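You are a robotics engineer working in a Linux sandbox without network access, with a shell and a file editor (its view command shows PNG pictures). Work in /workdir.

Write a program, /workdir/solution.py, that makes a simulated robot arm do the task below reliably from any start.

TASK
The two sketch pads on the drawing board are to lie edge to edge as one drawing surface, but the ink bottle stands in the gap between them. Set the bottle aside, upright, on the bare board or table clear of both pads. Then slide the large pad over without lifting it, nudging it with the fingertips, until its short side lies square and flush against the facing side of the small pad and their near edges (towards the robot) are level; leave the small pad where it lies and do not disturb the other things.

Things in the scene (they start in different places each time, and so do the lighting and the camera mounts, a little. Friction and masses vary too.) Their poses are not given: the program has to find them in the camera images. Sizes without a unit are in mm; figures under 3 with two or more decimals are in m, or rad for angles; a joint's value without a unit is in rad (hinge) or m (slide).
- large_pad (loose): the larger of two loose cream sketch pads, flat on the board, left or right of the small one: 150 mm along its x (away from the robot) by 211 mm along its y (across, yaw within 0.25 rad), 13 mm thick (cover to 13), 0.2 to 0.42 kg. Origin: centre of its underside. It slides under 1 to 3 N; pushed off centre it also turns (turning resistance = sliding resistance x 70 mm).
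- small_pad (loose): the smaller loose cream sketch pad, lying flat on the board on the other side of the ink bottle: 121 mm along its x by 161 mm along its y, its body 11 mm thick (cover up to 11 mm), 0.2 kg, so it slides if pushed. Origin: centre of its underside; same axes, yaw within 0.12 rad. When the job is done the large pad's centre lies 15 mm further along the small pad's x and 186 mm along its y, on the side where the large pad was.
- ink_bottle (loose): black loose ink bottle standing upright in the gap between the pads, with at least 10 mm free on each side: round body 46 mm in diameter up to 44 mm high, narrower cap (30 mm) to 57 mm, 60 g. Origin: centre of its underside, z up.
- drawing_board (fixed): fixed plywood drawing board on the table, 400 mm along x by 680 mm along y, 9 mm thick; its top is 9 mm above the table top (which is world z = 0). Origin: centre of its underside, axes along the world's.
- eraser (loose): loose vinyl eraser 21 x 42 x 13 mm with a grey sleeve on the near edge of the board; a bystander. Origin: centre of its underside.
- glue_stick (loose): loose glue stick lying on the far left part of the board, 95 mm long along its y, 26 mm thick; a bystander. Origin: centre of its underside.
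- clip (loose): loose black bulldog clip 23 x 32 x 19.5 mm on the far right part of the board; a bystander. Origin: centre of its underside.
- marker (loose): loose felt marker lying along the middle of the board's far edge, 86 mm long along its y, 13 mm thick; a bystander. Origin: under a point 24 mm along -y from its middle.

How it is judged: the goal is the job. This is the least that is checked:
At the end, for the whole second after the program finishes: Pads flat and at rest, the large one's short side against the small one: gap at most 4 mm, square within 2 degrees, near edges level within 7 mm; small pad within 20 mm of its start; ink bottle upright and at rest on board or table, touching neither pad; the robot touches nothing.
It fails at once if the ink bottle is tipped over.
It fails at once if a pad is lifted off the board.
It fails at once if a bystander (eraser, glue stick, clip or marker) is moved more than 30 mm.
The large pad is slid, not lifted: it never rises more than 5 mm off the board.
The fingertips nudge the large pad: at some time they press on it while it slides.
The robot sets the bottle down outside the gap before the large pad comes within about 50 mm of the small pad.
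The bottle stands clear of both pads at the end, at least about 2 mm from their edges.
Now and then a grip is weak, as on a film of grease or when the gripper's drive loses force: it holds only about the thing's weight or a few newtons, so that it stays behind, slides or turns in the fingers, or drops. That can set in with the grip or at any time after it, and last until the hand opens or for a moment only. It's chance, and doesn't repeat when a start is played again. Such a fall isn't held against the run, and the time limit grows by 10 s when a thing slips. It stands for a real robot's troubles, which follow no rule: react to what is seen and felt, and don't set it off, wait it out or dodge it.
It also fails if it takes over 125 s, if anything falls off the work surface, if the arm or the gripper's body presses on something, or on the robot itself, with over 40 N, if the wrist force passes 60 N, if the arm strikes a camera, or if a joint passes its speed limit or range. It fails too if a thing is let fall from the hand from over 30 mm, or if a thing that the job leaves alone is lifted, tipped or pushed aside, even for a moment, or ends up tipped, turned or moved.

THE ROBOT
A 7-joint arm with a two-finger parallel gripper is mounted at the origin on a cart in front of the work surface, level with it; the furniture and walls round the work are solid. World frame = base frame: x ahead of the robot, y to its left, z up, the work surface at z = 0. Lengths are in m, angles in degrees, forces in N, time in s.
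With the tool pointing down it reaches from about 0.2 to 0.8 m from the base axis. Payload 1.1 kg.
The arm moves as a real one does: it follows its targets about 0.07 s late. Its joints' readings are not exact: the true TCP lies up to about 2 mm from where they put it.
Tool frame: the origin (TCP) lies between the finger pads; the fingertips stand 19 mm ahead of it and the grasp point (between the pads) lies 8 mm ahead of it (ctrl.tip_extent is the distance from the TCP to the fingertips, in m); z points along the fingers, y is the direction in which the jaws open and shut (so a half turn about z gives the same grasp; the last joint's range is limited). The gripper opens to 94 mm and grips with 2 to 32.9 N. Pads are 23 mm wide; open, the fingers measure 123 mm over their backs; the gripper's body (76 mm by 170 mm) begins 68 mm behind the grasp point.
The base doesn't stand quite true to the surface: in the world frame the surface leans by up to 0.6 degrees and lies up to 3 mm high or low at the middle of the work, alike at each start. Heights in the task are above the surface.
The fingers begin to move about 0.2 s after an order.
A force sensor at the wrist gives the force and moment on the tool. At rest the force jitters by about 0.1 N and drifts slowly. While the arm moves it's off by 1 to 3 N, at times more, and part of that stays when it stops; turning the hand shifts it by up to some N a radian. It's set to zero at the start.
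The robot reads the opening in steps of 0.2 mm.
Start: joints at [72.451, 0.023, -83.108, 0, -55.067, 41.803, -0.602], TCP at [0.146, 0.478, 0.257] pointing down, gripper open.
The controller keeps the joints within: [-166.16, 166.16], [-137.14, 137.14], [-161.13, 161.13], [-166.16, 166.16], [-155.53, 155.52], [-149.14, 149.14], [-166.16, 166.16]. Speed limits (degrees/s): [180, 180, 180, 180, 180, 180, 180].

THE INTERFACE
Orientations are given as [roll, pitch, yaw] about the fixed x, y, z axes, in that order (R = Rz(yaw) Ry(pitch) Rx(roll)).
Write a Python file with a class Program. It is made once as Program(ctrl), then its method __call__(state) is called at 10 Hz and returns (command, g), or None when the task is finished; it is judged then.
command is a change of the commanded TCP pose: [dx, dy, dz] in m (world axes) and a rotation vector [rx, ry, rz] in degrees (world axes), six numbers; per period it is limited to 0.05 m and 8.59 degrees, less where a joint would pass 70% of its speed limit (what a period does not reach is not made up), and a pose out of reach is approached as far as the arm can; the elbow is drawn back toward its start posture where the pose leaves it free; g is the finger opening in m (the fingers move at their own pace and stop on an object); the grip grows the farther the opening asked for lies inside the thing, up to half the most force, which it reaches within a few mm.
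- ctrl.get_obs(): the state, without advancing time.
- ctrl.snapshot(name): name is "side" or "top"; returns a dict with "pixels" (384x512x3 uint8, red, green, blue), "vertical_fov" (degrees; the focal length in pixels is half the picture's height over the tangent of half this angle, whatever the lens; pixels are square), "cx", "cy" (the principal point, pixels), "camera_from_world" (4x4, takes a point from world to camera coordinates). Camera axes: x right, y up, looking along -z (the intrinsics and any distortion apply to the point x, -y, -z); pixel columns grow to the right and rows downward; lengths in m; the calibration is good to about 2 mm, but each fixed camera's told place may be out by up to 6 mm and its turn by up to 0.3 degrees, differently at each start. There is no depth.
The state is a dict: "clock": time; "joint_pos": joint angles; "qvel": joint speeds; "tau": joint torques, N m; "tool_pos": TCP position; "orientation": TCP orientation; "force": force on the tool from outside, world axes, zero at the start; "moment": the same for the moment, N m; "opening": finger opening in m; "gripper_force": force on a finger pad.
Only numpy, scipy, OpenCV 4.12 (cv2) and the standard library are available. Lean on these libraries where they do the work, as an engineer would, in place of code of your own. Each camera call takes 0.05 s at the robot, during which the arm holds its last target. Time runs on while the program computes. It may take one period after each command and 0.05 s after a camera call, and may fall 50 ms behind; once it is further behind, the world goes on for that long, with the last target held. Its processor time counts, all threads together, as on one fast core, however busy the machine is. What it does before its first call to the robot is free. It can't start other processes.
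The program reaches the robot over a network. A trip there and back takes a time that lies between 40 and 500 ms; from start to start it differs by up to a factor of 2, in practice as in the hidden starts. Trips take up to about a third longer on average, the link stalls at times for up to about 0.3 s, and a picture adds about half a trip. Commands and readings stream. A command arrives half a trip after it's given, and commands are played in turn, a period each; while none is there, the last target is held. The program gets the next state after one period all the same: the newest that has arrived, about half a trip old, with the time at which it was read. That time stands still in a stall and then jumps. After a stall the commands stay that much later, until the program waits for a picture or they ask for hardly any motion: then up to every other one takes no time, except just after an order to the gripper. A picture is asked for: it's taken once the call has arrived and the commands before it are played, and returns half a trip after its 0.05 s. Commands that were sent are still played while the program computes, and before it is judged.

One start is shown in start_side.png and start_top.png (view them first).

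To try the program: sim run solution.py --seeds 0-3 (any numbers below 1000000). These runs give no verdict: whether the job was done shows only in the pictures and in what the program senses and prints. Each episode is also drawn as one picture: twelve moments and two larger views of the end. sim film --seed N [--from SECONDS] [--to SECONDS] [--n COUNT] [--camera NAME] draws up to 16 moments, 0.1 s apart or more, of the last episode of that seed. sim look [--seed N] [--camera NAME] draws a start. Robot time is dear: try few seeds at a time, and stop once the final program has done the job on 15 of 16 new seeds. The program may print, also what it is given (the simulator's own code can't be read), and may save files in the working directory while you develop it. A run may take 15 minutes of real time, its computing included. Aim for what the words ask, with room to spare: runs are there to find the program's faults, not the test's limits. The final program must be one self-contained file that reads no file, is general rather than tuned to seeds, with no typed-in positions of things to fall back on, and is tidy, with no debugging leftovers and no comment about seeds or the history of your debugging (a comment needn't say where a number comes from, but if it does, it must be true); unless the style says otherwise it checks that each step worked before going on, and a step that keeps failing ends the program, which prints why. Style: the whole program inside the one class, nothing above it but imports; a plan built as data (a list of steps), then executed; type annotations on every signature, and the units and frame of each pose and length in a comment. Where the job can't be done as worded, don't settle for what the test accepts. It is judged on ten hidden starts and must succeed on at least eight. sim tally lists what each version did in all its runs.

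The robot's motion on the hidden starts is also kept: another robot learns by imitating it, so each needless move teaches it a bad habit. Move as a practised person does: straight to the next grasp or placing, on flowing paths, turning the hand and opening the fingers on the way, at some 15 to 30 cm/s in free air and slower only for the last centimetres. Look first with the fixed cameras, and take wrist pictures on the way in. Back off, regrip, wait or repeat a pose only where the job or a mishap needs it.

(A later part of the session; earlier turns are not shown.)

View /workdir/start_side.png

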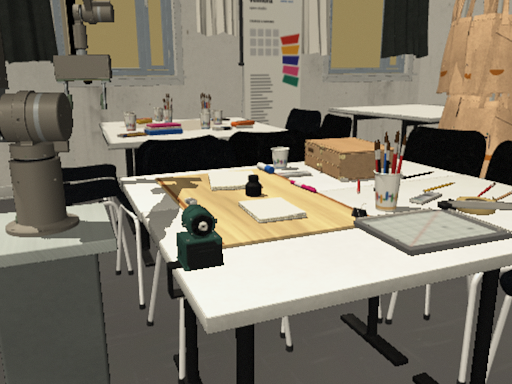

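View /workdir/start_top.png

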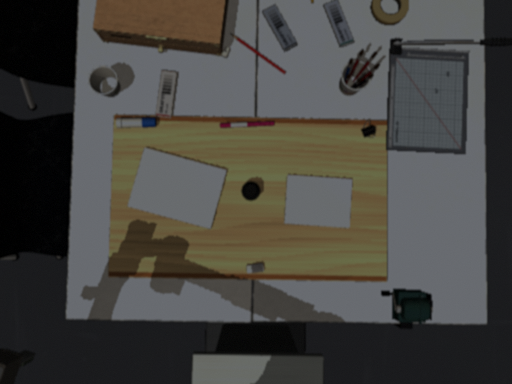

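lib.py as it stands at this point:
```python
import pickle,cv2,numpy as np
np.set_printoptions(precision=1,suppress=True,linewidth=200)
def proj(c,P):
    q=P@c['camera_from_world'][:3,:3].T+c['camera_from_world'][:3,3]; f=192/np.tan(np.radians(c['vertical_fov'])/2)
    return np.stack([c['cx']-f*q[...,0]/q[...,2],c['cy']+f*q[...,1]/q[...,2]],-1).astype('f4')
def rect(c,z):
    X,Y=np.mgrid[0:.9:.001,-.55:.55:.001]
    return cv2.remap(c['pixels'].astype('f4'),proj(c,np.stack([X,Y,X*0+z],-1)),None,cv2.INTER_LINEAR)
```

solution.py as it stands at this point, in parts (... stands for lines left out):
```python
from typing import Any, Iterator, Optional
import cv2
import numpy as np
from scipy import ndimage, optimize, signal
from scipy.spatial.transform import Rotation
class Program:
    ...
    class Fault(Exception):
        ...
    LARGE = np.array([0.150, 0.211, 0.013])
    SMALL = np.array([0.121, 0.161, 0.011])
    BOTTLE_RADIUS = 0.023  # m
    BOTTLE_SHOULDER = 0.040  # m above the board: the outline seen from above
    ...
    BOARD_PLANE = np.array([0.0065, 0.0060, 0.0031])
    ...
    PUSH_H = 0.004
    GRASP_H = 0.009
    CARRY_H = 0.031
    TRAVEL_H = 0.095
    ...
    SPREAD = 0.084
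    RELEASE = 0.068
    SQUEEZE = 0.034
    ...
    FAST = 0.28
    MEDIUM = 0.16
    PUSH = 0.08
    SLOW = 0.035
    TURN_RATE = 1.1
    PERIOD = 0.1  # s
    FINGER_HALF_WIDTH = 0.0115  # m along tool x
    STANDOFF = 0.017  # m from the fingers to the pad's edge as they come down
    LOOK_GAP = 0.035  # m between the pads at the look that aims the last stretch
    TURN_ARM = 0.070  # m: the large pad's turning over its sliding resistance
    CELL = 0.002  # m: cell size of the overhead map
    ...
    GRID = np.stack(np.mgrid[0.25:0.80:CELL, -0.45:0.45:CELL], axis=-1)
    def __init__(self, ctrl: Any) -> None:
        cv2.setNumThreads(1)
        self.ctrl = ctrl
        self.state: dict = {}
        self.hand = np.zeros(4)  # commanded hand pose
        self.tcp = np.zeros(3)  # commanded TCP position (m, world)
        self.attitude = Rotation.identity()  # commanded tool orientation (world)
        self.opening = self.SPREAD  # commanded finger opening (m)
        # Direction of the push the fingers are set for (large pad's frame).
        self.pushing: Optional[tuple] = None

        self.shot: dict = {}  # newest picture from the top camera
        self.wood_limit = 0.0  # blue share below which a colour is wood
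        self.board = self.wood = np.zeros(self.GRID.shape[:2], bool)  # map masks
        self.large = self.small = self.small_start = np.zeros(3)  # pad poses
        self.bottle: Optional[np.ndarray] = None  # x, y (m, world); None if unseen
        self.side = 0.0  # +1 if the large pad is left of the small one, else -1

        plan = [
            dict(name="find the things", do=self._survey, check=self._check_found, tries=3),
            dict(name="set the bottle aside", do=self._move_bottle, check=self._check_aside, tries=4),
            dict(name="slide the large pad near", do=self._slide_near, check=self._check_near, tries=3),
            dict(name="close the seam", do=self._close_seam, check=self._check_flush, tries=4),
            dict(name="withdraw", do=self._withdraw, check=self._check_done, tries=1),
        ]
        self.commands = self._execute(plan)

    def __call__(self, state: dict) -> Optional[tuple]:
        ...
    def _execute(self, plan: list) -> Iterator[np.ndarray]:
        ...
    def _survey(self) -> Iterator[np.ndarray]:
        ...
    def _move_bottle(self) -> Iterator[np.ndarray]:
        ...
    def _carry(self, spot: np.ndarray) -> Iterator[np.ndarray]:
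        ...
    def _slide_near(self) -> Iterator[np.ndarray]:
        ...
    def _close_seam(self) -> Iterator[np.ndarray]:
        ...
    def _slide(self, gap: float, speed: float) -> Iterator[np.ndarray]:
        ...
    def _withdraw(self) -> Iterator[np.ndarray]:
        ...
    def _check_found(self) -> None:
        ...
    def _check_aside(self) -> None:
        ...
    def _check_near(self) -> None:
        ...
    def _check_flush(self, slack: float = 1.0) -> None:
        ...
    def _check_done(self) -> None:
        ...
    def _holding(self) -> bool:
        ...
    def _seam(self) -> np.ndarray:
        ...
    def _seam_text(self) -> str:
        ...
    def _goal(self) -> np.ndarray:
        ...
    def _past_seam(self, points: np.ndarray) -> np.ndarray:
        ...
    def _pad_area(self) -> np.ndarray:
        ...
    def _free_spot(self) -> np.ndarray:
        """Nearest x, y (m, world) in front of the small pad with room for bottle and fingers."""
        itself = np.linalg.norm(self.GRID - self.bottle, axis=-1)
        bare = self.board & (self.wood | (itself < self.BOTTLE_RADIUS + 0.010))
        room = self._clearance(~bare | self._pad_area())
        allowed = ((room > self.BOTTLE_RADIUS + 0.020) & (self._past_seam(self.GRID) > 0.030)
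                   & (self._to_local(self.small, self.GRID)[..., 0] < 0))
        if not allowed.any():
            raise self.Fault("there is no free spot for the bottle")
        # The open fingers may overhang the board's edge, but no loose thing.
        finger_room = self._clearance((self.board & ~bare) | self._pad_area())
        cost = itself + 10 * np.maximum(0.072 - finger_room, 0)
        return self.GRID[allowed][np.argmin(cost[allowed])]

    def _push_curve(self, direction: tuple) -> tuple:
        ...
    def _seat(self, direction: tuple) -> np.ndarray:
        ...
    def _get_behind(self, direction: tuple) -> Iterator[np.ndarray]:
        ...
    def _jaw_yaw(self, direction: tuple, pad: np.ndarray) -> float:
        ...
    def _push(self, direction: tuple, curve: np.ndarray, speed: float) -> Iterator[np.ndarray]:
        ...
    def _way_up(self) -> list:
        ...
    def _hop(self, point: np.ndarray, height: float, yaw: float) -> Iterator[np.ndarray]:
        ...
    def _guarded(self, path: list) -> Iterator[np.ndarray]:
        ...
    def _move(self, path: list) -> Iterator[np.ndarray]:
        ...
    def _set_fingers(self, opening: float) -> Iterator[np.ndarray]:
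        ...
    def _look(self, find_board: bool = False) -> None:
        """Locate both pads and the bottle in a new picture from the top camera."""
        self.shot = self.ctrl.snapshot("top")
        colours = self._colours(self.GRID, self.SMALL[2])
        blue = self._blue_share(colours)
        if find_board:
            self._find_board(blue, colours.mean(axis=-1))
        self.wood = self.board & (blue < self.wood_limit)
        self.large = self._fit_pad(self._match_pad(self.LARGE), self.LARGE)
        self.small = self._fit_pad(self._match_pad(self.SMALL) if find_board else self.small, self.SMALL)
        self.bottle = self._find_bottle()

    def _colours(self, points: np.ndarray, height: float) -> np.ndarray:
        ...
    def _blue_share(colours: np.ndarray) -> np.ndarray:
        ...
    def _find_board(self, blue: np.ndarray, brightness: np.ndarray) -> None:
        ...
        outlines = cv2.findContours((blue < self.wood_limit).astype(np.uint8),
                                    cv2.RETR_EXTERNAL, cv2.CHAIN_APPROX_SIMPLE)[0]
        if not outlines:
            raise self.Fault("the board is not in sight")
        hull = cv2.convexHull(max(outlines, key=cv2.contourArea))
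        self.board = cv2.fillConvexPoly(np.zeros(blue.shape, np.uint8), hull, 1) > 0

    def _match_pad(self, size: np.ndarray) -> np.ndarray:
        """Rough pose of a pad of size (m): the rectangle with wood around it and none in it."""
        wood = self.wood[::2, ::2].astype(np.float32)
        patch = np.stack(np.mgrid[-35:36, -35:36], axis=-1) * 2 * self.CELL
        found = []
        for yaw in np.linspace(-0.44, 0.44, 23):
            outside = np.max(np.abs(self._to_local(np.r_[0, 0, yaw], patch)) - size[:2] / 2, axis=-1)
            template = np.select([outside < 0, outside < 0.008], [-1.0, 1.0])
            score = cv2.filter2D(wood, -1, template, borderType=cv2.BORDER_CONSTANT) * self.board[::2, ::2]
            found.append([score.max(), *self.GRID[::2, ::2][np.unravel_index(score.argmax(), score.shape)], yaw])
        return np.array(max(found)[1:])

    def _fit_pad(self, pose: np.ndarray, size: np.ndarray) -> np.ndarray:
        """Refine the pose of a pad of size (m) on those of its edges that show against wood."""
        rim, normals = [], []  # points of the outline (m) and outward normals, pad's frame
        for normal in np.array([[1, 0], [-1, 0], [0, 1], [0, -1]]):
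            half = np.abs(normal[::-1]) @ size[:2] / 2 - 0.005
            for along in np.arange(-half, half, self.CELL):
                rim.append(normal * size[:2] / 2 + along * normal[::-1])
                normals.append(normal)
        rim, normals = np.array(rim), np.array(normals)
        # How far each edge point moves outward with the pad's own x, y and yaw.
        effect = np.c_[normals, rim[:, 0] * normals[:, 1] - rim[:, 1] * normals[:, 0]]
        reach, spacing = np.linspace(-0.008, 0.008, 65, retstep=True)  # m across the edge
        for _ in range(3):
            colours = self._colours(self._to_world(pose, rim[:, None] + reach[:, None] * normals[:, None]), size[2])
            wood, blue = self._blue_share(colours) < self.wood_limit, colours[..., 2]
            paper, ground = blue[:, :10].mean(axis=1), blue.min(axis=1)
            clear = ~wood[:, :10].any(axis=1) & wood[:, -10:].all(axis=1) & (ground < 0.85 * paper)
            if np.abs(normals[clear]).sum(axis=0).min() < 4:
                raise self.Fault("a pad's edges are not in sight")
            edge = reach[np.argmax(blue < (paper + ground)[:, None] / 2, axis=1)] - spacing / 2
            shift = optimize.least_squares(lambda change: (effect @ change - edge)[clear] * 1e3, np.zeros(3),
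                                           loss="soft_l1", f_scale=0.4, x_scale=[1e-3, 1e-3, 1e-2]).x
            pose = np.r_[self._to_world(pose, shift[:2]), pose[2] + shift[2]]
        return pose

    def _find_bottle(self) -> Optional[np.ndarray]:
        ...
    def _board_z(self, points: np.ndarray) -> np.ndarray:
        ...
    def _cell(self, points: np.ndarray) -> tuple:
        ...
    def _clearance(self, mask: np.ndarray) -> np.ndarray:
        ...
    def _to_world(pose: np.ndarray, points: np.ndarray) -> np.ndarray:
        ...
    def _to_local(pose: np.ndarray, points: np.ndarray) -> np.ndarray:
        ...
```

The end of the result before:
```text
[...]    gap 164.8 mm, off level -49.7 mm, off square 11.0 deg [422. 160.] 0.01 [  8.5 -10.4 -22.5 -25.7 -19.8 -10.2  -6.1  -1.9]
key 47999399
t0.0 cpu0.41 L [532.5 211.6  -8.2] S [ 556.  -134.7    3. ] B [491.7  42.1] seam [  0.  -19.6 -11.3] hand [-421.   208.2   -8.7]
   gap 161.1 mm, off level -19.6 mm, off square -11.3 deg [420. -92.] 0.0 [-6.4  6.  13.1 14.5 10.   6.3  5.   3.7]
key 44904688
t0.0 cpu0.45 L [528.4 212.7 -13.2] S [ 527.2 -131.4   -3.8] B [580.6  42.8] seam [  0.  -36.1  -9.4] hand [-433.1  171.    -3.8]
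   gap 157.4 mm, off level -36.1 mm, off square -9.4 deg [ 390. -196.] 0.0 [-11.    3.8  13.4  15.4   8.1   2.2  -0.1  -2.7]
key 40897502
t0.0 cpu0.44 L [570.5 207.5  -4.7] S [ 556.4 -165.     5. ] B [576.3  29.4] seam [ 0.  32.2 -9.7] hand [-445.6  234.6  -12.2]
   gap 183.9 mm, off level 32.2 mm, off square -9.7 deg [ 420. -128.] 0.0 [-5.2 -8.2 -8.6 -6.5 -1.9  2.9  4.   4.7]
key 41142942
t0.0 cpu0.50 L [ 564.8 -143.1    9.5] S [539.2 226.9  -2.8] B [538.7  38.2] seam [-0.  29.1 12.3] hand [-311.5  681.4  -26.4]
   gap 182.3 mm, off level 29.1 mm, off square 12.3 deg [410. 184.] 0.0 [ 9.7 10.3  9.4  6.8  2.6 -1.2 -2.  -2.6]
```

```bash
cd /workdir; python3 - <<'E'
s=open('solution.py').read()
s=s.replace("self._clearance((self.board & ~bare) | self._pad_area())","self._clearance(ndimage.binary_opening(self.board & ~bare) | self._pad_area())")
s=s.replace("""        self.pushing: Optional[tuple] = None
""","""        self.pushing: Optional[tuple] = None
        self.seated = False  # whether the fingers have reached the edge they push
""")
a=s.index("    def _match_pad"); b=s.index("    def _fit_pad")
s=s[:a]+'''    def _templates(self, size: np.ndarray) -> list:
        """(yaw in rad, filter) pairs that score wood around a pad of size (m) and none in it."""
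        patch = np.stack(np.mgrid[-23:24, -23:24], axis=-1) * 3 * self.CELL
        templates = []
        for yaw in np.linspace(-0.48, 0.48, 17):
            outside = np.max(np.abs(self._to_local(np.r_[0, 0, yaw], patch)) - size[:2] / 2, axis=-1)
            weights = np.interp(outside, [-0.003, 0.003, 0.008, 0.014], [-1, 1, 1, 0])
            templates.append((yaw, weights.astype(np.float32)))
        return templates

    def _match_pad(self, templates: list) -> np.ndarray:
        """Rough pad pose: the best match of templates on every third map cell."""
        wood, board, grid = self.wood[::3, ::3].astype(np.float32), self.board[::3, ::3], self.GRID[::3, ::3]
        found = []
        for yaw, weights in templates:
            score = cv2.filter2D(wood, -1, weights, borderType=cv2.BORDER_CONSTANT) * board
            found.append([score.max(), *grid[np.unravel_index(score.argmax(), score.shape)], yaw])
        return np.array(max(found)[1:])

'''+s[b:]
s=s.replace("self._match_pad(self.LARGE)","self._match_pad(self.large_templates)").replace("self._match_pad(self.SMALL)","self._match_pad(self.small_templates)")
s=s.replace("""        self.shot: dict""","""        self.large_templates = self._templates(self.LARGE)
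        self.small_templates = self._templates(self.SMALL)
        self.shot: dict""")
open('solution.py','w').write(s)
E
cat solution.py tail.py > dev.py; python3 -m cProfile -s cumtime off.py | grep -E "cpu|gap|dev.py" | head -30; sim run dev.py --seeds 2-4
```

```text
t0.0 cpu0.17 L [ 553.  -144.1    6.4] S [568. 216.  -7.] B [508.2  28.2] seam [-0.  14.4 13.4] hand [-335.4  663.6  -23.4]
   gap 173.2 mm, off level 14.4 mm, off square 13.4 deg [428. 184.] 0.0 [ 5.9  2.  -1.3 -3.9 -6.  -6.9 -7.  -7. ]
t0.0 cpu0.27 L [ 544.1 -144.9   -2.7] S [532.2 223.6   0.9] B [556.6  43.6] seam [-0.  -8.3 -3.5] hand [-426.9  603.7  -14.3]
   gap 182.7 mm, off level -8.3 mm, off square -3.5 deg [400. 172.] 0.0 [-2.7 -2.9 -2.6 -1.9 -0.7  0.4  0.7  0.8]
t0.0 cpu0.17 L [ 533.6 -149.   -12.7] S [550.5 213.1  -4.9] B [551.5  24.6] seam [-0.  -0.7 -7.9] hand [-516.6  526.    -4.2]
   gap 176.3 mm, off level -0.7 mm, off square -7.9 deg [414. 176.] 0.0 [-12.1  -7.6  -4.6  -3.2  -3.3  -4.1  -4.4  -4.7]
t0.0 cpu0.30 L [ 519.6 -140.9   10.9] S [555.2 209.9  -0. ] B [505.7  34.2] seam [ -0.  -49.8  11. ] hand [-250.   678.4  -27.9]
   gap 164.8 mm, off level -49.8 mm, off square 11.0 deg [422. 160.] 0.01 [  8.5 -10.4 -22.5 -25.7 -19.8 -10.2  -6.1  -1.9]
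t0.0 cpu0.27 L [532.5 211.6  -8.2] S [ 556.  -134.7    3.1] B [491.7  42.1] seam [  0.  -19.5 -11.3] hand [-420.9  208.3   -8.7]
   gap 161.1 mm, off level -19.5 mm, off square -11.3 deg [420. -92.] 0.0 [-6.4  6.  13.1 14.4 10.   6.3  5.   3.7]
t0.0 cpu0.22 L [528.4 212.7 -13.2] S [ 527.2 -131.4   -3.8] B [580.6  42.8] seam [  0.  -36.1  -9.4] hand [-433.1  171.    -3.8]
   gap 157.4 mm, off level -36.1 mm, off square -9.4 deg [398. -74.] 0.0 [-11.    3.8  13.4  15.4   8.1   2.2  -0.1  -2.7]
t0.0 cpu0.25 L [570.4 207.5  -4.7] S [ 556.4 -165.     5. ] B [576.3  29.4] seam [ 0.  32.2 -9.8] hand [-445.7  234.5  -12.2]
   gap 183.8 mm, off level 32.2 mm, off square -9.8 deg [ 420. -128.] 0.0 [-5.3 -8.2 -8.6 -6.5 -1.9  2.9  4.   4.7]
t0.0 cpu0.26 L [ 564.8 -143.1    9.5] S [539.2 226.9  -2.8] B [538.7  38.2] seam [-0.  29.1 12.3] hand [-311.5  681.4  -26.4]
   gap 182.3 mm, off level 29.1 mm, off square 12.3 deg [402. 184.] 0.0 [ 9.6 10.3  9.3  6.8  2.6 -1.2 -2.  -2.6]
        1    0.000    0.000    3.080    3.080 dev.py:1(<module>)
        8    0.005    0.001    1.364    0.170 dev.py:109(_survey)
        8    0.007    0.001    1.357    0.170 dev.py:501(_look)
        8    0.004    0.000    1.332    0.167 dev.py:374(_look)
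       16    0.037    0.002    0.489    0.031 dev.py:421(_match_pad)
       64    0.137    0.002    0.422    0.007 dev.py:386(_colours)
       16    0.063    0.004    0.415    0.026 dev.py:430(_fit_pad)
        8    0.038    0.005    0.284    0.035 dev.py:244(_free_spot)
        8    0.003    0.000    0.214    0.027 dev.py:258(_push_curve)
        8    0.020    0.003    0.150    0.019 dev.py:455(_find_bottle)
       16    0.000    0.000    0.127    0.008 dev.py:479(_clearance)
        8    0.000    0.000    0.120    0.015 dev.py:499(__init__)
        8    0.003    0.000    0.119    0.015 dev.py:58(__init__)
       16    0.018    0.001    0.112    0.007 dev.py:411(_templates)
seed 2: ran (18.59 s, 0.07 s of it while the program computed)
  peaks (forces smoothed over 0.04 s; joint_speed as a share of its limit): {'wrist_N': 17.8, 'joint_speed': 0.23}
  printed:
    key 45261484
    t0.0 cpu0.15 L [ 533.6 -149.   -12.7] S [550.5 213.1  -4.9] B [551.5  24.6] seam [-0.  -0.7 -7.9] hand [-516.6  526.    -4.2]
    spot [414. 176.]
    grip [45.1 45.3  5.2 16.5]
    t10.3 cpu0.18 L [ 533.4 -149.5  -12.8] S [550.5 213.1  -4.9] B [417.8 174.8] seam [176.8  -0.6  -7.9] hand [   0.2 -133.5    0.1]
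    t13.3 cpu0.12 L [546.3  -8.6  -4.7] S [550.6 213.1  -4.9] B [417.8 174.8] seam [35.3  0.1  0.2] hand [   0.8 -117.     0.3]
    t15.2 cpu0.14 L [549.8  26.5  -5.2] S [550.8 213.5  -4.9] B [417.8 174.8] seam [ 0.4  0.7 -0.3] hand [   0.9 -117.     0.4]
    t16.6 cpu0.12 L [549.9  28.4  -5.2] S [550.8 214.   -5. ] B [417.8 174.8] seam [-1.1  0.7 -0.2] hand [   0.9 -129.     0.3]
    Finished: gap -1.1 mm, off level 0.7 mm, off square -0.2 deg; small pad moved 0.9 mm.
seed 3: ran (18.57 s)
  peaks (forces smoothed over 0.04 s; joint_speed as a share of its limit): {'wrist_N': 1.68, 'joint_speed': 0.25}
  printed:
    key 46511937
    t0.0 cpu0.15 L [ 519.6 -140.9   10.9] S [555.2 209.9  -0. ] B [505.7  34.2] seam [ -0.  -49.8  11. ] hand [-250.   678.4  -27.9]
    spot [422. 160.]
    grip [45.5 45.5 16.4 16.4]
    t9.6 cpu0.14 L [ 519.6 -141.4   10.9] S [555.2 209.9  -0. ] B [421.6 158.3] seam [165.4 -49.9  11. ] hand [   0.1 -133.4   -0. ]
    t13.2 cpu0.14 L [573.1 -19.6  -7.1] S [555.2 209.9  -0.1] B [421.6 158.3] seam [43.6  3.7 -7. ] hand [  -9.7 -110.5    0.2]
    t15.4 cpu0.12 L [569.8  24.2  -0.2] S [555.  210.1  -0. ] B [421.5 158.3] seam [-0.1  0.2 -0.2] hand [  -9.6 -110.8    0.2]
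    t16.7 cpu0.12 L [569.2  25.   -0.1] S [555.1 210.9   0.2] B [421.6 158.4] seam [-0.  -0.9 -0.3] hand [  -9.2 -121.5    0.1]
    Finished: gap -0.0 mm, off level -0.9 mm, off square -0.3 deg; small pad moved 1.0 mm.
seed 4: ran (17.62 s)
  peaks (forces smoothed over 0.04 s; joint_speed as a share of its limit): {'wrist_N': 2.72, 'joint_speed': 0.26}
  printed:
    key 47999399
    t0.0 cpu0.16 L [532.5 211.6  -8.2] S [ 556.  -134.7    3.1] B [491.7  42.1] seam [  0.  -19.5 -11.3] hand [-420.9  208.3   -8.7]
    spot [420. -92.]
    grip [45.3 45.3 16.4 16.4]
    t9.3 cpu0.16 L [532.4 212.6  -8.2] S [ 556.  -134.7    3.1] B [413.8 -88.2] seam [162.  -19.5 -11.2] hand [  0.4 133.1  -0.1]
    t12.2 cpu0.10 L [561.   90.9   4.6] S [ 556.  -134.7    3.1] B [413.8 -88.2] seam [38.9  2.6  1.5] hand [ -6.  113.3   0.7]
    t14.1 cpu0.15 L [558.9  50.3   3.6] S [ 556.  -133.7    2.5] B [413.9 -88.2] seam [-2.3 -3.7  1.1] hand [ -3.1 114.7  -0.5]
    close the seam: gap -2.3 mm, off level -3.7 mm, off square 1.1 deg
    t14.8 cpu0.12 L [559.4  50.5   2.9] S [ 556.  -134.     2.6] B [413.9 -88.2] seam [-1.8 -2.9  0.4] hand [ -4.7 116.8   0.6]
    t15.9 cpu0.10 L [559.5  51.5   2.2] S [ 556.  -134.     2.5] B [413.9 -88.2] seam [-0.8 -2.8 -0.3] hand [ -6.4 125.8   1.3]
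    Finished: gap -0.8 mm, off level -2.8 mm, off square -0.3 deg; small pad moved 0.7 mm.
seed 2 drawn, picture: /workdir/pics/film_14_2.png
seed 3 drawn, picture: /workdir/pics/film_14_3.png
seed 4 drawn, picture: /workdir/pics/film_14_4.png
3 run
```

View /workdir/pics/film_14_2.png

```bash
cd /workdir; cat > show.py <<'E'
import sys;from lib import *
R=[]
for k in sys.argv[1:]:
    L,S=pickle.load(open(f'data/r{k}.pkl','rb'))
    R.append(np.hstack([cv2.resize(cv2.convertScaleAbs(s['pixels'][120:260,150:360,::-1],alpha=1.6),None,fx=3,fy=3,interpolation=cv2.INTER_CUBIC) for s in (S[2],S[3],S[-1])]))
cv2.imwrite('a.png',np.vstack(R))
E
python3 show.py 45261484 46511937 47999399
cat > lg.py <<'E'
import sys;from lib import *
L,S=pickle.load(open(f'data/r{sys.argv[1]}.pkl','rb'))
for st,r,p in L:
    if float(sys.argv[2])<=st['clock']<=float(sys.argv[3]) and r: print(f"{st['clock']:.2f}",p*1e3,st['tool_pos']*1e3,st['force'],r[1],round(st['opening']*1e3,1),round(st['gripper_force'],1))
E
python3 lg.py 45261484 2.5 16
```

View /workdir/a.png

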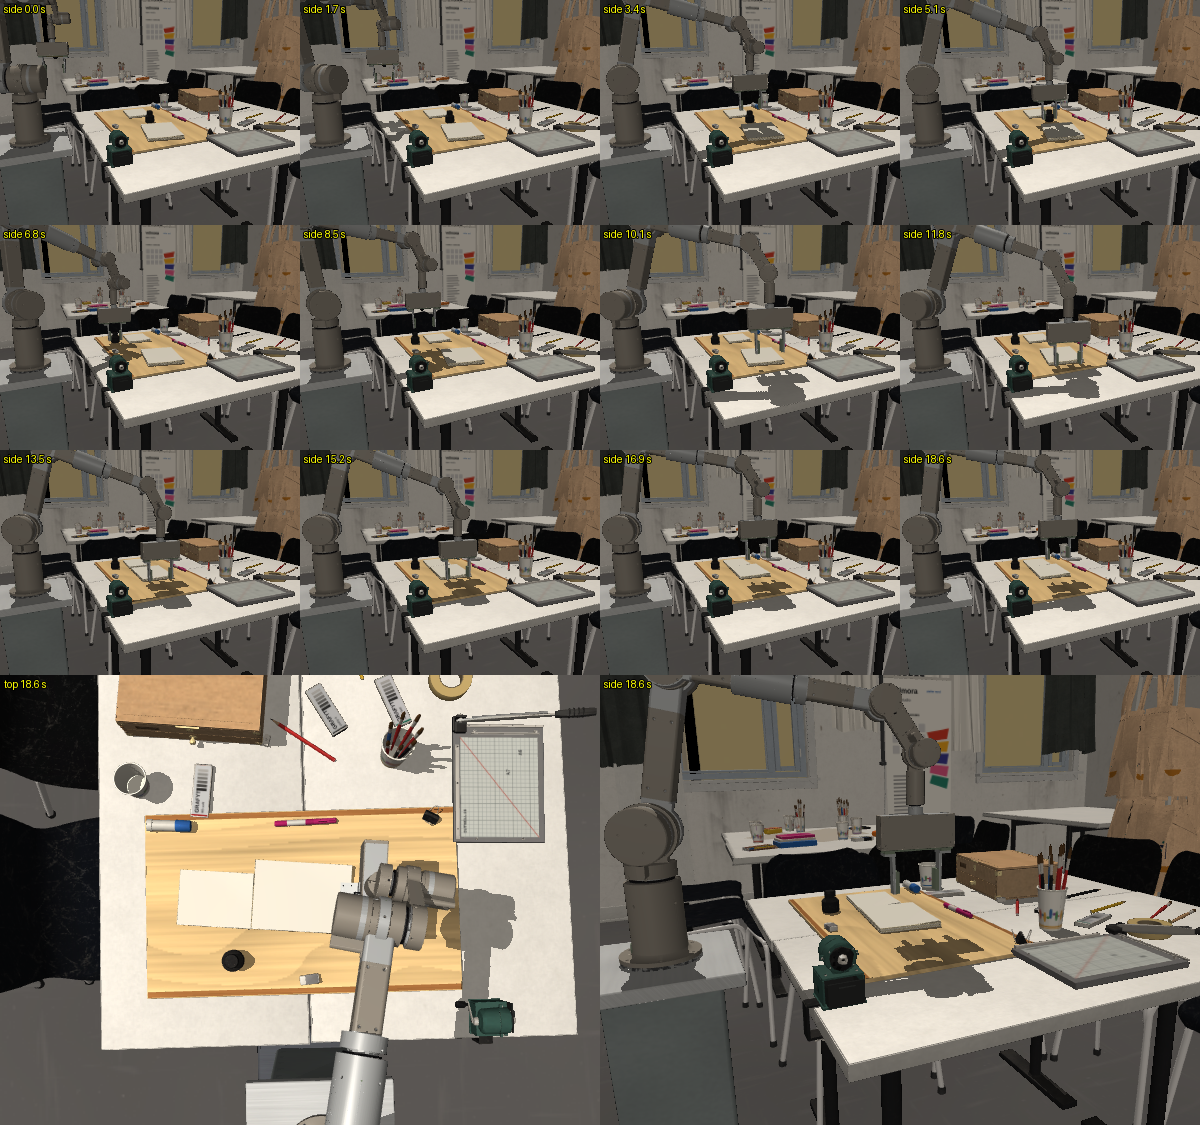

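```text
2.57 [530.4  48.2 126.6] [439.1 147.3 160.3] [-0.2 -0.2  1. ] 0.084 84.0 0.0
2.67 [542.6  34.6 117.5] [457.5 127.5 154.4] [-1.6  0.2 -0.9] 0.084 84.0 0.0
2.77 [549.4  27.  105.4] [476.3 107.7 148.5] [-0.   1.8 -2. ] 0.084 84.0 0.0
2.86 [551.5  24.6  90.8] [492.7  89.4 143.1] [-0.7  0.5 -0.7] 0.084 84.0 0.0
2.97 [551.5  24.6  75. ] [512.2  67.9 136.6] [ 0.5 -1.   1. ] 0.084 84.0 0.0
3.07 [551.5  24.6  60.7] [528.8  49.7 129.8] [-0.3 -0.2  0.2] 0.084 84.0 0.0
3.15 [551.5  24.6  48.6] [539.5  37.7 122.4] [ 1.5 -1.2  1.1] 0.084 84.0 0.0
3.25 [551.5  24.6  40.5] [546.3  28.7 110.7] [-0.4 -1.   0.4] 0.084 84.0 0.0
3.37 [551.5  24.6  36.4] [553.9  25.   96.5] [ 0.4 -1.   0.9] 0.084 84.0 0.0
3.45 [551.5  24.6  34.8] [555.2  24.8  83.3] [-0.   0.9  0.4] 0.084 84.0 0.0
3.57 [551.5  24.6  34.8] [552.9  24.7  63.5] [0.1 0.8 0.1] 0.034 84.0 0.0
3.67 [551.5  24.6  34.8] [551.9  24.8  50. ] [-0.3 -1.5 -0. ] 0.034 84.0 0.0
3.77 [551.5  24.6  34.8] [551.5  25.2  41.3] [-0.8  0.6 -0.3] 0.034 84.0 0.0
3.87 [551.5  24.6  34.8] [551.6  25.2  37.2] [-0.1 -0.1  0.5] 0.034 84.0 0.0
3.97 [551.5  24.6  34.8] [551.8  25.2  35.9] [ 0.1 -0.   0.1] 0.034 84.0 0.0
4.07 [551.5  24.6  34.8] [551.9  25.2  35.9] [ 0.3 -0.2  0.1] 0.034 84.0 0.0
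4.17 [551.5  24.6  34.8] [552.   25.2  35.9] [-0.1 -0.2  0.1] 0.034 77.0 0.0
4.27 [551.5  24.6  34.8] [552.   25.2  35.9] [ 0.2 -0.   0.3] 0.034 58.6 0.0
4.37 [551.5  24.6  34.8] [552.   24.6  35.9] [-0.3 -0.2  0.3] 0.034 45.3 16.4
4.47 [551.5  24.6  37.9] [552.1  24.6  35.9] [ 0.5 -0.   0.1] 0.034 45.3 16.4
4.57 [550.3  25.7  43.8] [552.1  24.6  35.9] [ 0.5 -0.1  0.1] 0.034 45.3 16.4
4.67 [546.1  29.3  50.4] [552.2  24.6  35.9] [ 0.3 -0.1  0.4] 0.034 45.3 16.4
4.77 [538.4  35.8  55.5] [552.2  24.6  35.9] [0.3 0.  0.4] 0.034 45.3 16.4
4.87 [527.9  44.8  56.8] [552.2  24.6  35.9] [ 0.3 -0.1  0.4] 0.034 45.3 16.4
4.95 [516.4  54.7  56.8] [552.   24.6  35.9] [ 1.  -0.   0.4] 0.034 45.3 5.2
5.07 [504.9  64.6  56.8] [548.   24.5  38.7] [-0.3 -0.2 -2.2] 0.034 45.1 16.5
5.15 [493.3  74.5  56.8] [547.   25.4  46.7] [-0.  -1.7 -0.9] 0.034 45.1 16.4
5.27 [481.8  84.3  56.7] [539.   33.1  55.6] [ 1.1 -0.3  0.1] 0.034 45.1 16.4
5.36 [470.6  94.4  56.7] [528.8  42.6  57.8] [ 0.   0.4 -0.9] 0.034 45.1 16.4
5.47 [460.2 105.3  56.7] [515.7  54.4  57.8] [-0.3 -0.5 -0.9] 0.034 45.1 16.4
5.57 [450.9 117.1  56.7] [504.   64.6  57.6] [-0.9  0.9 -0.3] 0.034 45.1 16.4
5.66 [442.5 129.6  56.8] [493.5  74.   57.6] [-0.3 -0.3 -1.6] 0.034 45.1 16.4
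5.76 [434.5 142.6  56.8] [482.1  84.2  57.6] [ 0.9 -1.2 -0. ] 0.034 45.1 16.4
5.87 [426.6 155.5  56.8] [470.   95.4  57.6] [-0.5 -2.2 -0.7] 0.034 45.1 16.4
5.96 [420.1 166.1  55.4] [460.5 105.5  57.7] [-1.1  0.4 -1.3] 0.034 45.1 16.4
6.07 [415.9 172.9  51.9] [450.4 118.3  57.7] [-1.3 -0.2  0.3] 0.034 45.1 16.4
6.16 [414.1 175.8  46.7] [442.7 129.8  57.7] [ 0.3  0.2 -0.6] 0.034 45.1 16.4
6.27 [414.  176.   41.1] [434.1 143.8  57.6] [ 0.1 -2.1 -0.8] 0.034 45.1 16.4
6.35 [414.  176.   37.3] [427.5 154.5  57.6] [-0.3  1.9 -0.5] 0.034 45.1 16.4
6.46 [414.  176.   35.5] [420.5 166.4  56.4] [-0.   0.8  0. ] 0.034 45.1 16.4
6.57 [414.  176.   34.8] [414.9 173.6  53.1] [ 0.6  0.3 -1.2] 0.034 45.1 16.4
6.67 [414.  176.   34.8] [413.5 176.6  50.2] [-0.7 -0.3 -1. ] 0.068 45.1 16.4
6.77 [414.  176.   34.8] [414.4 177.3  45.3] [ 1.5  0.4 -0.9] 0.068 45.1 16.4
6.87 [414.  176.   34.8] [413.8 177.   39.9] [ 0.5  0.1 -0.1] 0.068 45.1 16.4
6.96 [414.  176.   34.8] [413.6 177.   37.6] [-4.1  0.9 15.1] 0.068 45.1 16.4
7.07 [414.  176.   34.8] [413.6 177.   37.5] [-4.5  0.7 16.8] 0.068 45.1 16.4
7.17 [414.  176.   34.8] [413.6 177.   37.5] [-5.3  0.5 17.1] 0.068 45.1 16.4
7.27 [414.  176.   40.3] [414.2 177.2  36.9] [ 0.4 -0.2  0.7] 0.084 50.7 0.0
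7.37 [414.  176.   53.9] [414.1 177.2  36.2] [-0.3  0.1 -0. ] 0.084 64.9 0.0
7.47 [414.  176.   75.7] [414.1 177.1  35.9] [-0.1  0.1 -0.1] 0.084 67.7 0.0
7.56 [414.9 171.5  98.4] [414.1 177.1  35.7] [-0.1  0.1  0. ] 0.084 67.9 0.0
7.66 [417.3 159.3 113.2] [414.1 177.2  35.7] [-0.   0.1  0. ] 0.084 67.9 0.0
7.77 [421.3 139.2 119.8] [412.2 176.4  36.2] [-0.4  0.5 -1. ] 0.084 67.9 0.0
7.86 [426.4 113.3 120.6] [408.5 174.9  44.9] [-1.9 -1.  -1.3] 0.084 72.5 0.0
7.96 [431.7  86.5 120.4] [410.5 175.7  68.1] [-1.  -0.2  0.2] 0.084 82.4 0.0
8.06 [437.   59.8 120.3] [413.8 174.6  94.7] [-0.8  1.2  2.4] 0.084 83.8 0.0
8.17 [442.2  33.  120.2] [417.8 162.9 114.4] [ 0.2 -0.7  0.9] 0.084 84.0 0.0
8.27 [447.5   6.3 120. ] [421.8 143.4 121.9] [-1.1  0.4 -0.6] 0.084 84.0 0.0
8.37 [452.8 -20.4 119.9] [428.8 118.6 125.3] [-0.4 -0.2  0.3] 0.084 84.0 0.0
8.46 [458.1 -47.2 119.8] [434.8  94.  126.4] [ 2.3 -1.1 -0.1] 0.084 84.0 0.0
8.57 [463.4 -73.9 119.7] [440.1  64.5 126.4] [ 0.9 -0.7 -1.1] 0.084 84.0 0.0
8.67 [ 468.7 -100.7  119.5] [442.8  37.4 126. ] [ 0.6  0.8 -0.6] 0.084 84.0 0.0
8.77 [ 473.9 -127.4  119.4] [446.2  10.5 125.4] [-0.1 -0.2 -1. ] 0.084 84.0 0.0
8.87 [ 479.2 -154.2  119.3] [451.7 -16.1 125.4] [-0.3 -0.3  0.6] 0.084 84.0 0.0
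8.96 [ 484.5 -180.9  119.2] [456.7 -40.6 125.4] [-1.3 -0.7 -0.8] 0.084 84.0 0.0
9.07 [ 489.8 -207.7  119. ] [462.5 -69.6 125.3] [ 0.4 -1.  -0.3] 0.084 84.0 0.0
9.16 [ 495.1 -234.4  118.9] [467.5 -94.  125.3] [ 0.4 -1.4 -1.3] 0.084 84.0 0.0
9.27 [ 499.5 -256.8  116.3] [ 473.3 -123.   125.2] [ 0.5 -0.6 -1.4] 0.084 84.0 0.0
9.37 [ 502.5 -271.8  109.4] [ 478.7 -149.7  125.2] [0.3 0.4 0.3] 0.084 84.0 0.0
9.47 [ 503.8 -278.7   97.8] [ 484.  -176.4  125.2] [ 1.1  0.2 -0.4] 0.084 84.0 0.0
9.57 [ 504.  -279.8   82.8] [ 489.4 -203.1  125.2] [ 1.9 -0.8 -0.7] 0.084 84.0 0.0
9.67 [ 504.  -279.8   67.2] [ 494.8 -229.7  125.1] [0.9 0.  0.4] 0.084 84.0 0.0
9.75 [ 504.  -279.8   53.1] [ 498.9 -249.4  123.5] [ 0.9 -1.9 -0.4] 0.084 84.0 0.0
9.86 [ 504.  -279.8   41.2] [ 502.7 -267.9  117.1] [ 0.6 -1.  -0.2] 0.084 84.0 0.0
9.97 [ 504.  -279.8   33.3] [ 504.  -276.9  104.2] [-0.6 -1.5  0.8] 0.084 84.0 0.0
10.07 [ 504.  -279.8   29.3] [ 507.6 -280.8   91.1] [ 0.2 -1.   2.1] 0.084 84.0 0.0
10.16 [ 504.  -279.8   27.7] [ 506.9 -280.4   75. ] [-0.2  0.1  0.4] 0.084 84.0 0.0
10.26 [ 504.4 -278.2   27.7] [ 505.2 -279.5   57.8] [-0.  -1.2  0.3] 0.084 84.0 0.0
10.97 [ 505.2 -274.5   27.7] [ 504.6 -279.1   28.7] [ 0.3 -0.2  0. ] 0.084 84.0 0.0
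11.07 [ 507.  -268.7   27.8] [ 504.6 -279.2   28.7] [0.5 0.  0.2] 0.084 84.0 0.0
11.18 [ 510.1 -261.8   27.8] [ 504.2 -279.7   28.7] [ 0.3 -0.2  0.1] 0.084 84.0 0.0
11.28 [ 513.9 -255.3   27.9] [ 504.2 -279.8   28.7] [ 0.2 -0.   0.5] 0.084 84.0 0.0
11.38 [ 518.1 -248.8   28. ] [ 503.5 -279.4   27.7] [ 0.  -0.9 -0.1] 0.084 84.0 0.0
11.48 [ 522.1 -242.2   28. ] [ 503.  -277.5   26.2] [-0.4 -0.7  0. ] 0.084 84.0 0.0
11.58 [ 525.6 -235.3   28.1] [ 505.  -271.    24.7] [ 0.4 -0.5 -1.4] 0.084 84.0 0.0
11.68 [ 528.6 -228.3   28.2] [ 509.3 -263.1   25.3] [-0.9 -1.9 -1.6] 0.084 84.0 0.6
11.78 [ 531.2 -221.    28.2] [ 513.3 -254.9   25.9] [-0.  -1.1  0.6] 0.084 84.0 0.4
11.88 [ 533.4 -213.6   28.3] [ 516.7 -248.    25.9] [ 0.3 -2.1  1.5] 0.084 84.0 0.7
11.98 [ 535.1 -206.1   28.3] [ 520.2 -240.5   26.2] [-0.6 -0.7 -0.1] 0.084 84.0 0.4
12.08 [ 536.4 -198.5   28.4] [ 523.9 -234.4   27.5] [ 0.1 -0.2 -1.2] 0.084 84.0 0.4
12.18 [ 537.2 -190.9   28.4] [ 527.8 -228.3   28.5] [ 0.4 -0.6 -1.6] 0.084 84.0 0.4
12.28 [ 537.7 -183.2   28.5] [ 531.1 -220.6   28.7] [-0.2 -1.9  0.7] 0.084 84.0 0.6
12.38 [ 537.7 -175.5   28.5] [ 533.5 -214.1   28.7] [-0.2 -1.4  0.8] 0.084 84.0 0.7
12.48 [ 537.4 -167.8   28.6] [ 536.3 -206.2   29.8] [ 0.1 -2.1 -1.1] 0.084 84.0 0.4
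12.57 [ 537.  -160.1   28.6] [ 539.2 -199.9   31.5] [ 0.8 -1.1 -1.4] 0.084 84.0 0.4
12.68 [ 536.8 -152.4   28.7] [ 540.  -192.2   31.6] [-0.2 -2.1  2.3] 0.084 84.0 0.8
12.78 [ 536.8 -144.6   28.7] [ 539.8 -183.7   31.3] [ 1.  -0.8  1.9] 0.084 84.0 0.8
12.88 [ 537.  -136.9   28.8] [ 539.  -175.7   30.6] [ 0.1 -0.8  2. ] 0.084 84.0 0.8
12.98 [ 537.2 -130.8   28.8] [ 538.1 -167.7   30. ] [ 0.5 -2.8  1.6] 0.084 84.0 0.8
13.08 [ 537.4 -126.9   28.8] [ 537.4 -159.9   29.8] [ 0.2 -1.7  1.6] 0.084 84.0 0.8
13.18 [ 537.5 -125.4   28.8] [ 537.  -152.1   29.7] [ 0.3 -2.5  1.2] 0.084 84.0 0.9
13.28 [ 537.5 -124.7   28.8] [ 536.9 -144.4   29.7] [ 0.3 -0.7  1.8] 0.084 84.0 0.9
13.94 [ 537.6 -123.2   28.9] [ 537.6 -124.6   29.6] [ 0.4 -1.5  1.2] 0.084 84.0 0.7
14.03 [ 537.8 -120.7   28.9] [ 537.6 -124.5   29.6] [ 0.4 -1.5  1.2] 0.084 84.0 0.7
14.14 [ 538.  -117.5   28.9] [ 537.6 -124.6   29.6] [ 0.4 -1.4  1.4] 0.084 84.0 0.7
14.24 [ 538.3 -114.3   28.9] [ 537.6 -124.5   29.6] [ 0.3 -1.4  1.1] 0.084 84.0 0.7
14.34 [ 538.5 -111.    28.9] [ 537.6 -124.6   29.6] [ 0.1 -1.   0.8] 0.084 84.0 0.6
14.44 [ 538.7 -107.8   29. ] [ 537.5 -123.9   29.3] [-0.1 -2.1  1.7] 0.084 84.0 0.8
14.54 [ 539.  -104.6   29. ] [ 537.5 -121.3   29.3] [-0.6 -1.8 -0.2] 0.084 84.0 0.6
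14.64 [ 539.2 -101.4   29. ] [ 537.7 -117.8   29.3] [-0.1 -0.4  0. ] 0.084 84.0 0.5
14.74 [539.5 -98.2  29. ] [ 537.9 -114.3   29.3] [ 0.1 -1.  -0.6] 0.084 84.0 0.4
14.82 [539.7 -95.   29. ] [ 538.2 -111.5   29.4] [-0.4 -1.  -1.1] 0.084 84.0 0.4
14.94 [539.9 -92.4  29.1] [ 538.6 -107.7   29.5] [-0.5 -1.5 -1.2] 0.084 84.0 0.4
15.04 [540.  -90.8  29.1] [ 539.  -104.5   29.7] [-0.5 -1.2 -0.7] 0.084 84.0 0.4
15.14 [540.1 -90.1  29.1] [ 539.2 -101.4   29.8] [-0.2 -0.8 -0.5] 0.084 84.0 0.4
15.24 [539.9 -91.5  29.5] [539.5 -98.2  29.8] [-0.6 -0.7 -0.9] 0.084 84.0 0.4
15.88 [539.7 -94.2  32.9] [540.2 -90.   29.9] [-0.5 -1.3 -0.6] 0.084 84.0 0.7
15.99 [539.4 -97.2  42.8] [540.2 -90.   29.9] [-0.4 -1.3 -0.6] 0.084 84.0 0.7
```

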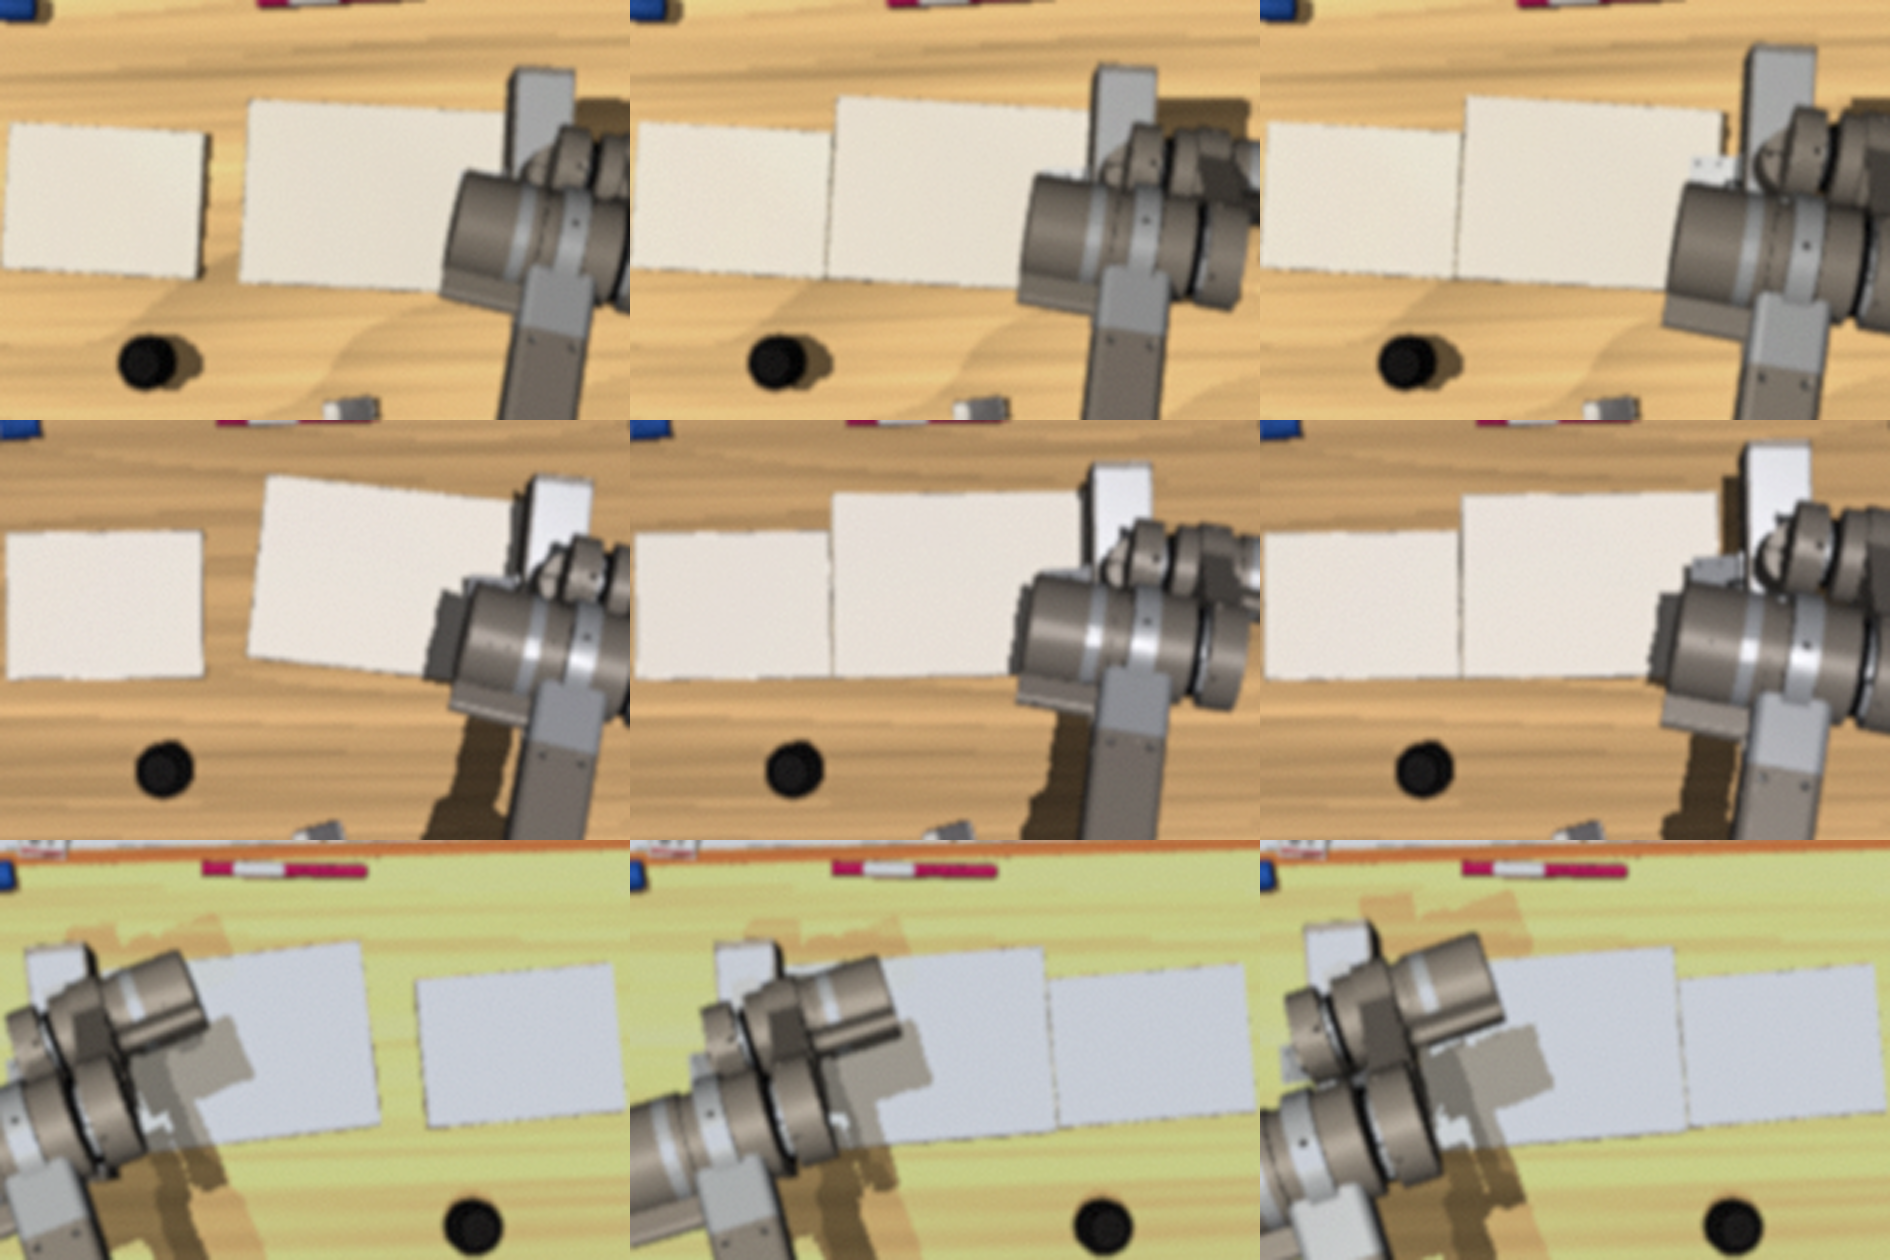

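```bash
cd /workdir; cat > res.py <<'E'
import pickle,numpy as np,cv2,sys
src=open('solution.py').read().replace("        return pose\n","        DBG.append((rim,edge-effect@shift,clear,colours))\n        return pose\n")
DBG=[];exec(src)
class C:
    tip_extent=.019
    def snapshot(s,n): return sh
rows=[]
for k in sys.argv[1:]:
    L,S=pickle.load(open(f'data/r{k}.pkl','rb')); p=Program(C()); p.state=L[0][0]; sh=S[0]; list(p._survey())
    for sh in (S[0],S[2],S[3]):
        p._look(); print(p._seam_text()); r=[]
        for rim,e,c,col in DBG[-2:]:
            im=cv2.resize(cv2.convertScaleAbs(col.transpose(1,0,2)[...,::-1],alpha=1.6),None,fx=3,fy=3,interpolation=0); im[97]=(255,0,0)
            for i in np.where(c)[0]: cv2.circle(im,(int(i*3+1),int(97+e[i]*12000)),1,(0,0,255),-1)
            r.append(im)
        rows.append(np.hstack(r))
cv2.imwrite('a.png',np.vstack(rows))
E
python3 res.py 47999399 46511937
```

View /workdir/a.png

```text
gap 161.1 mm, off level -19.5 mm, off square -11.3 deg
gap 38.9 mm, off level 2.6 mm, off square 1.5 deg
gap -2.3 mm, off level -3.7 mm, off square 1.1 deg
gap 164.8 mm, off level -49.7 mm, off square 11.0 deg
gap 43.6 mm, off level 3.7 mm, off square -7.0 deg
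gap -0.1 mm, off level 0.2 mm, off square -0.2 deg
```

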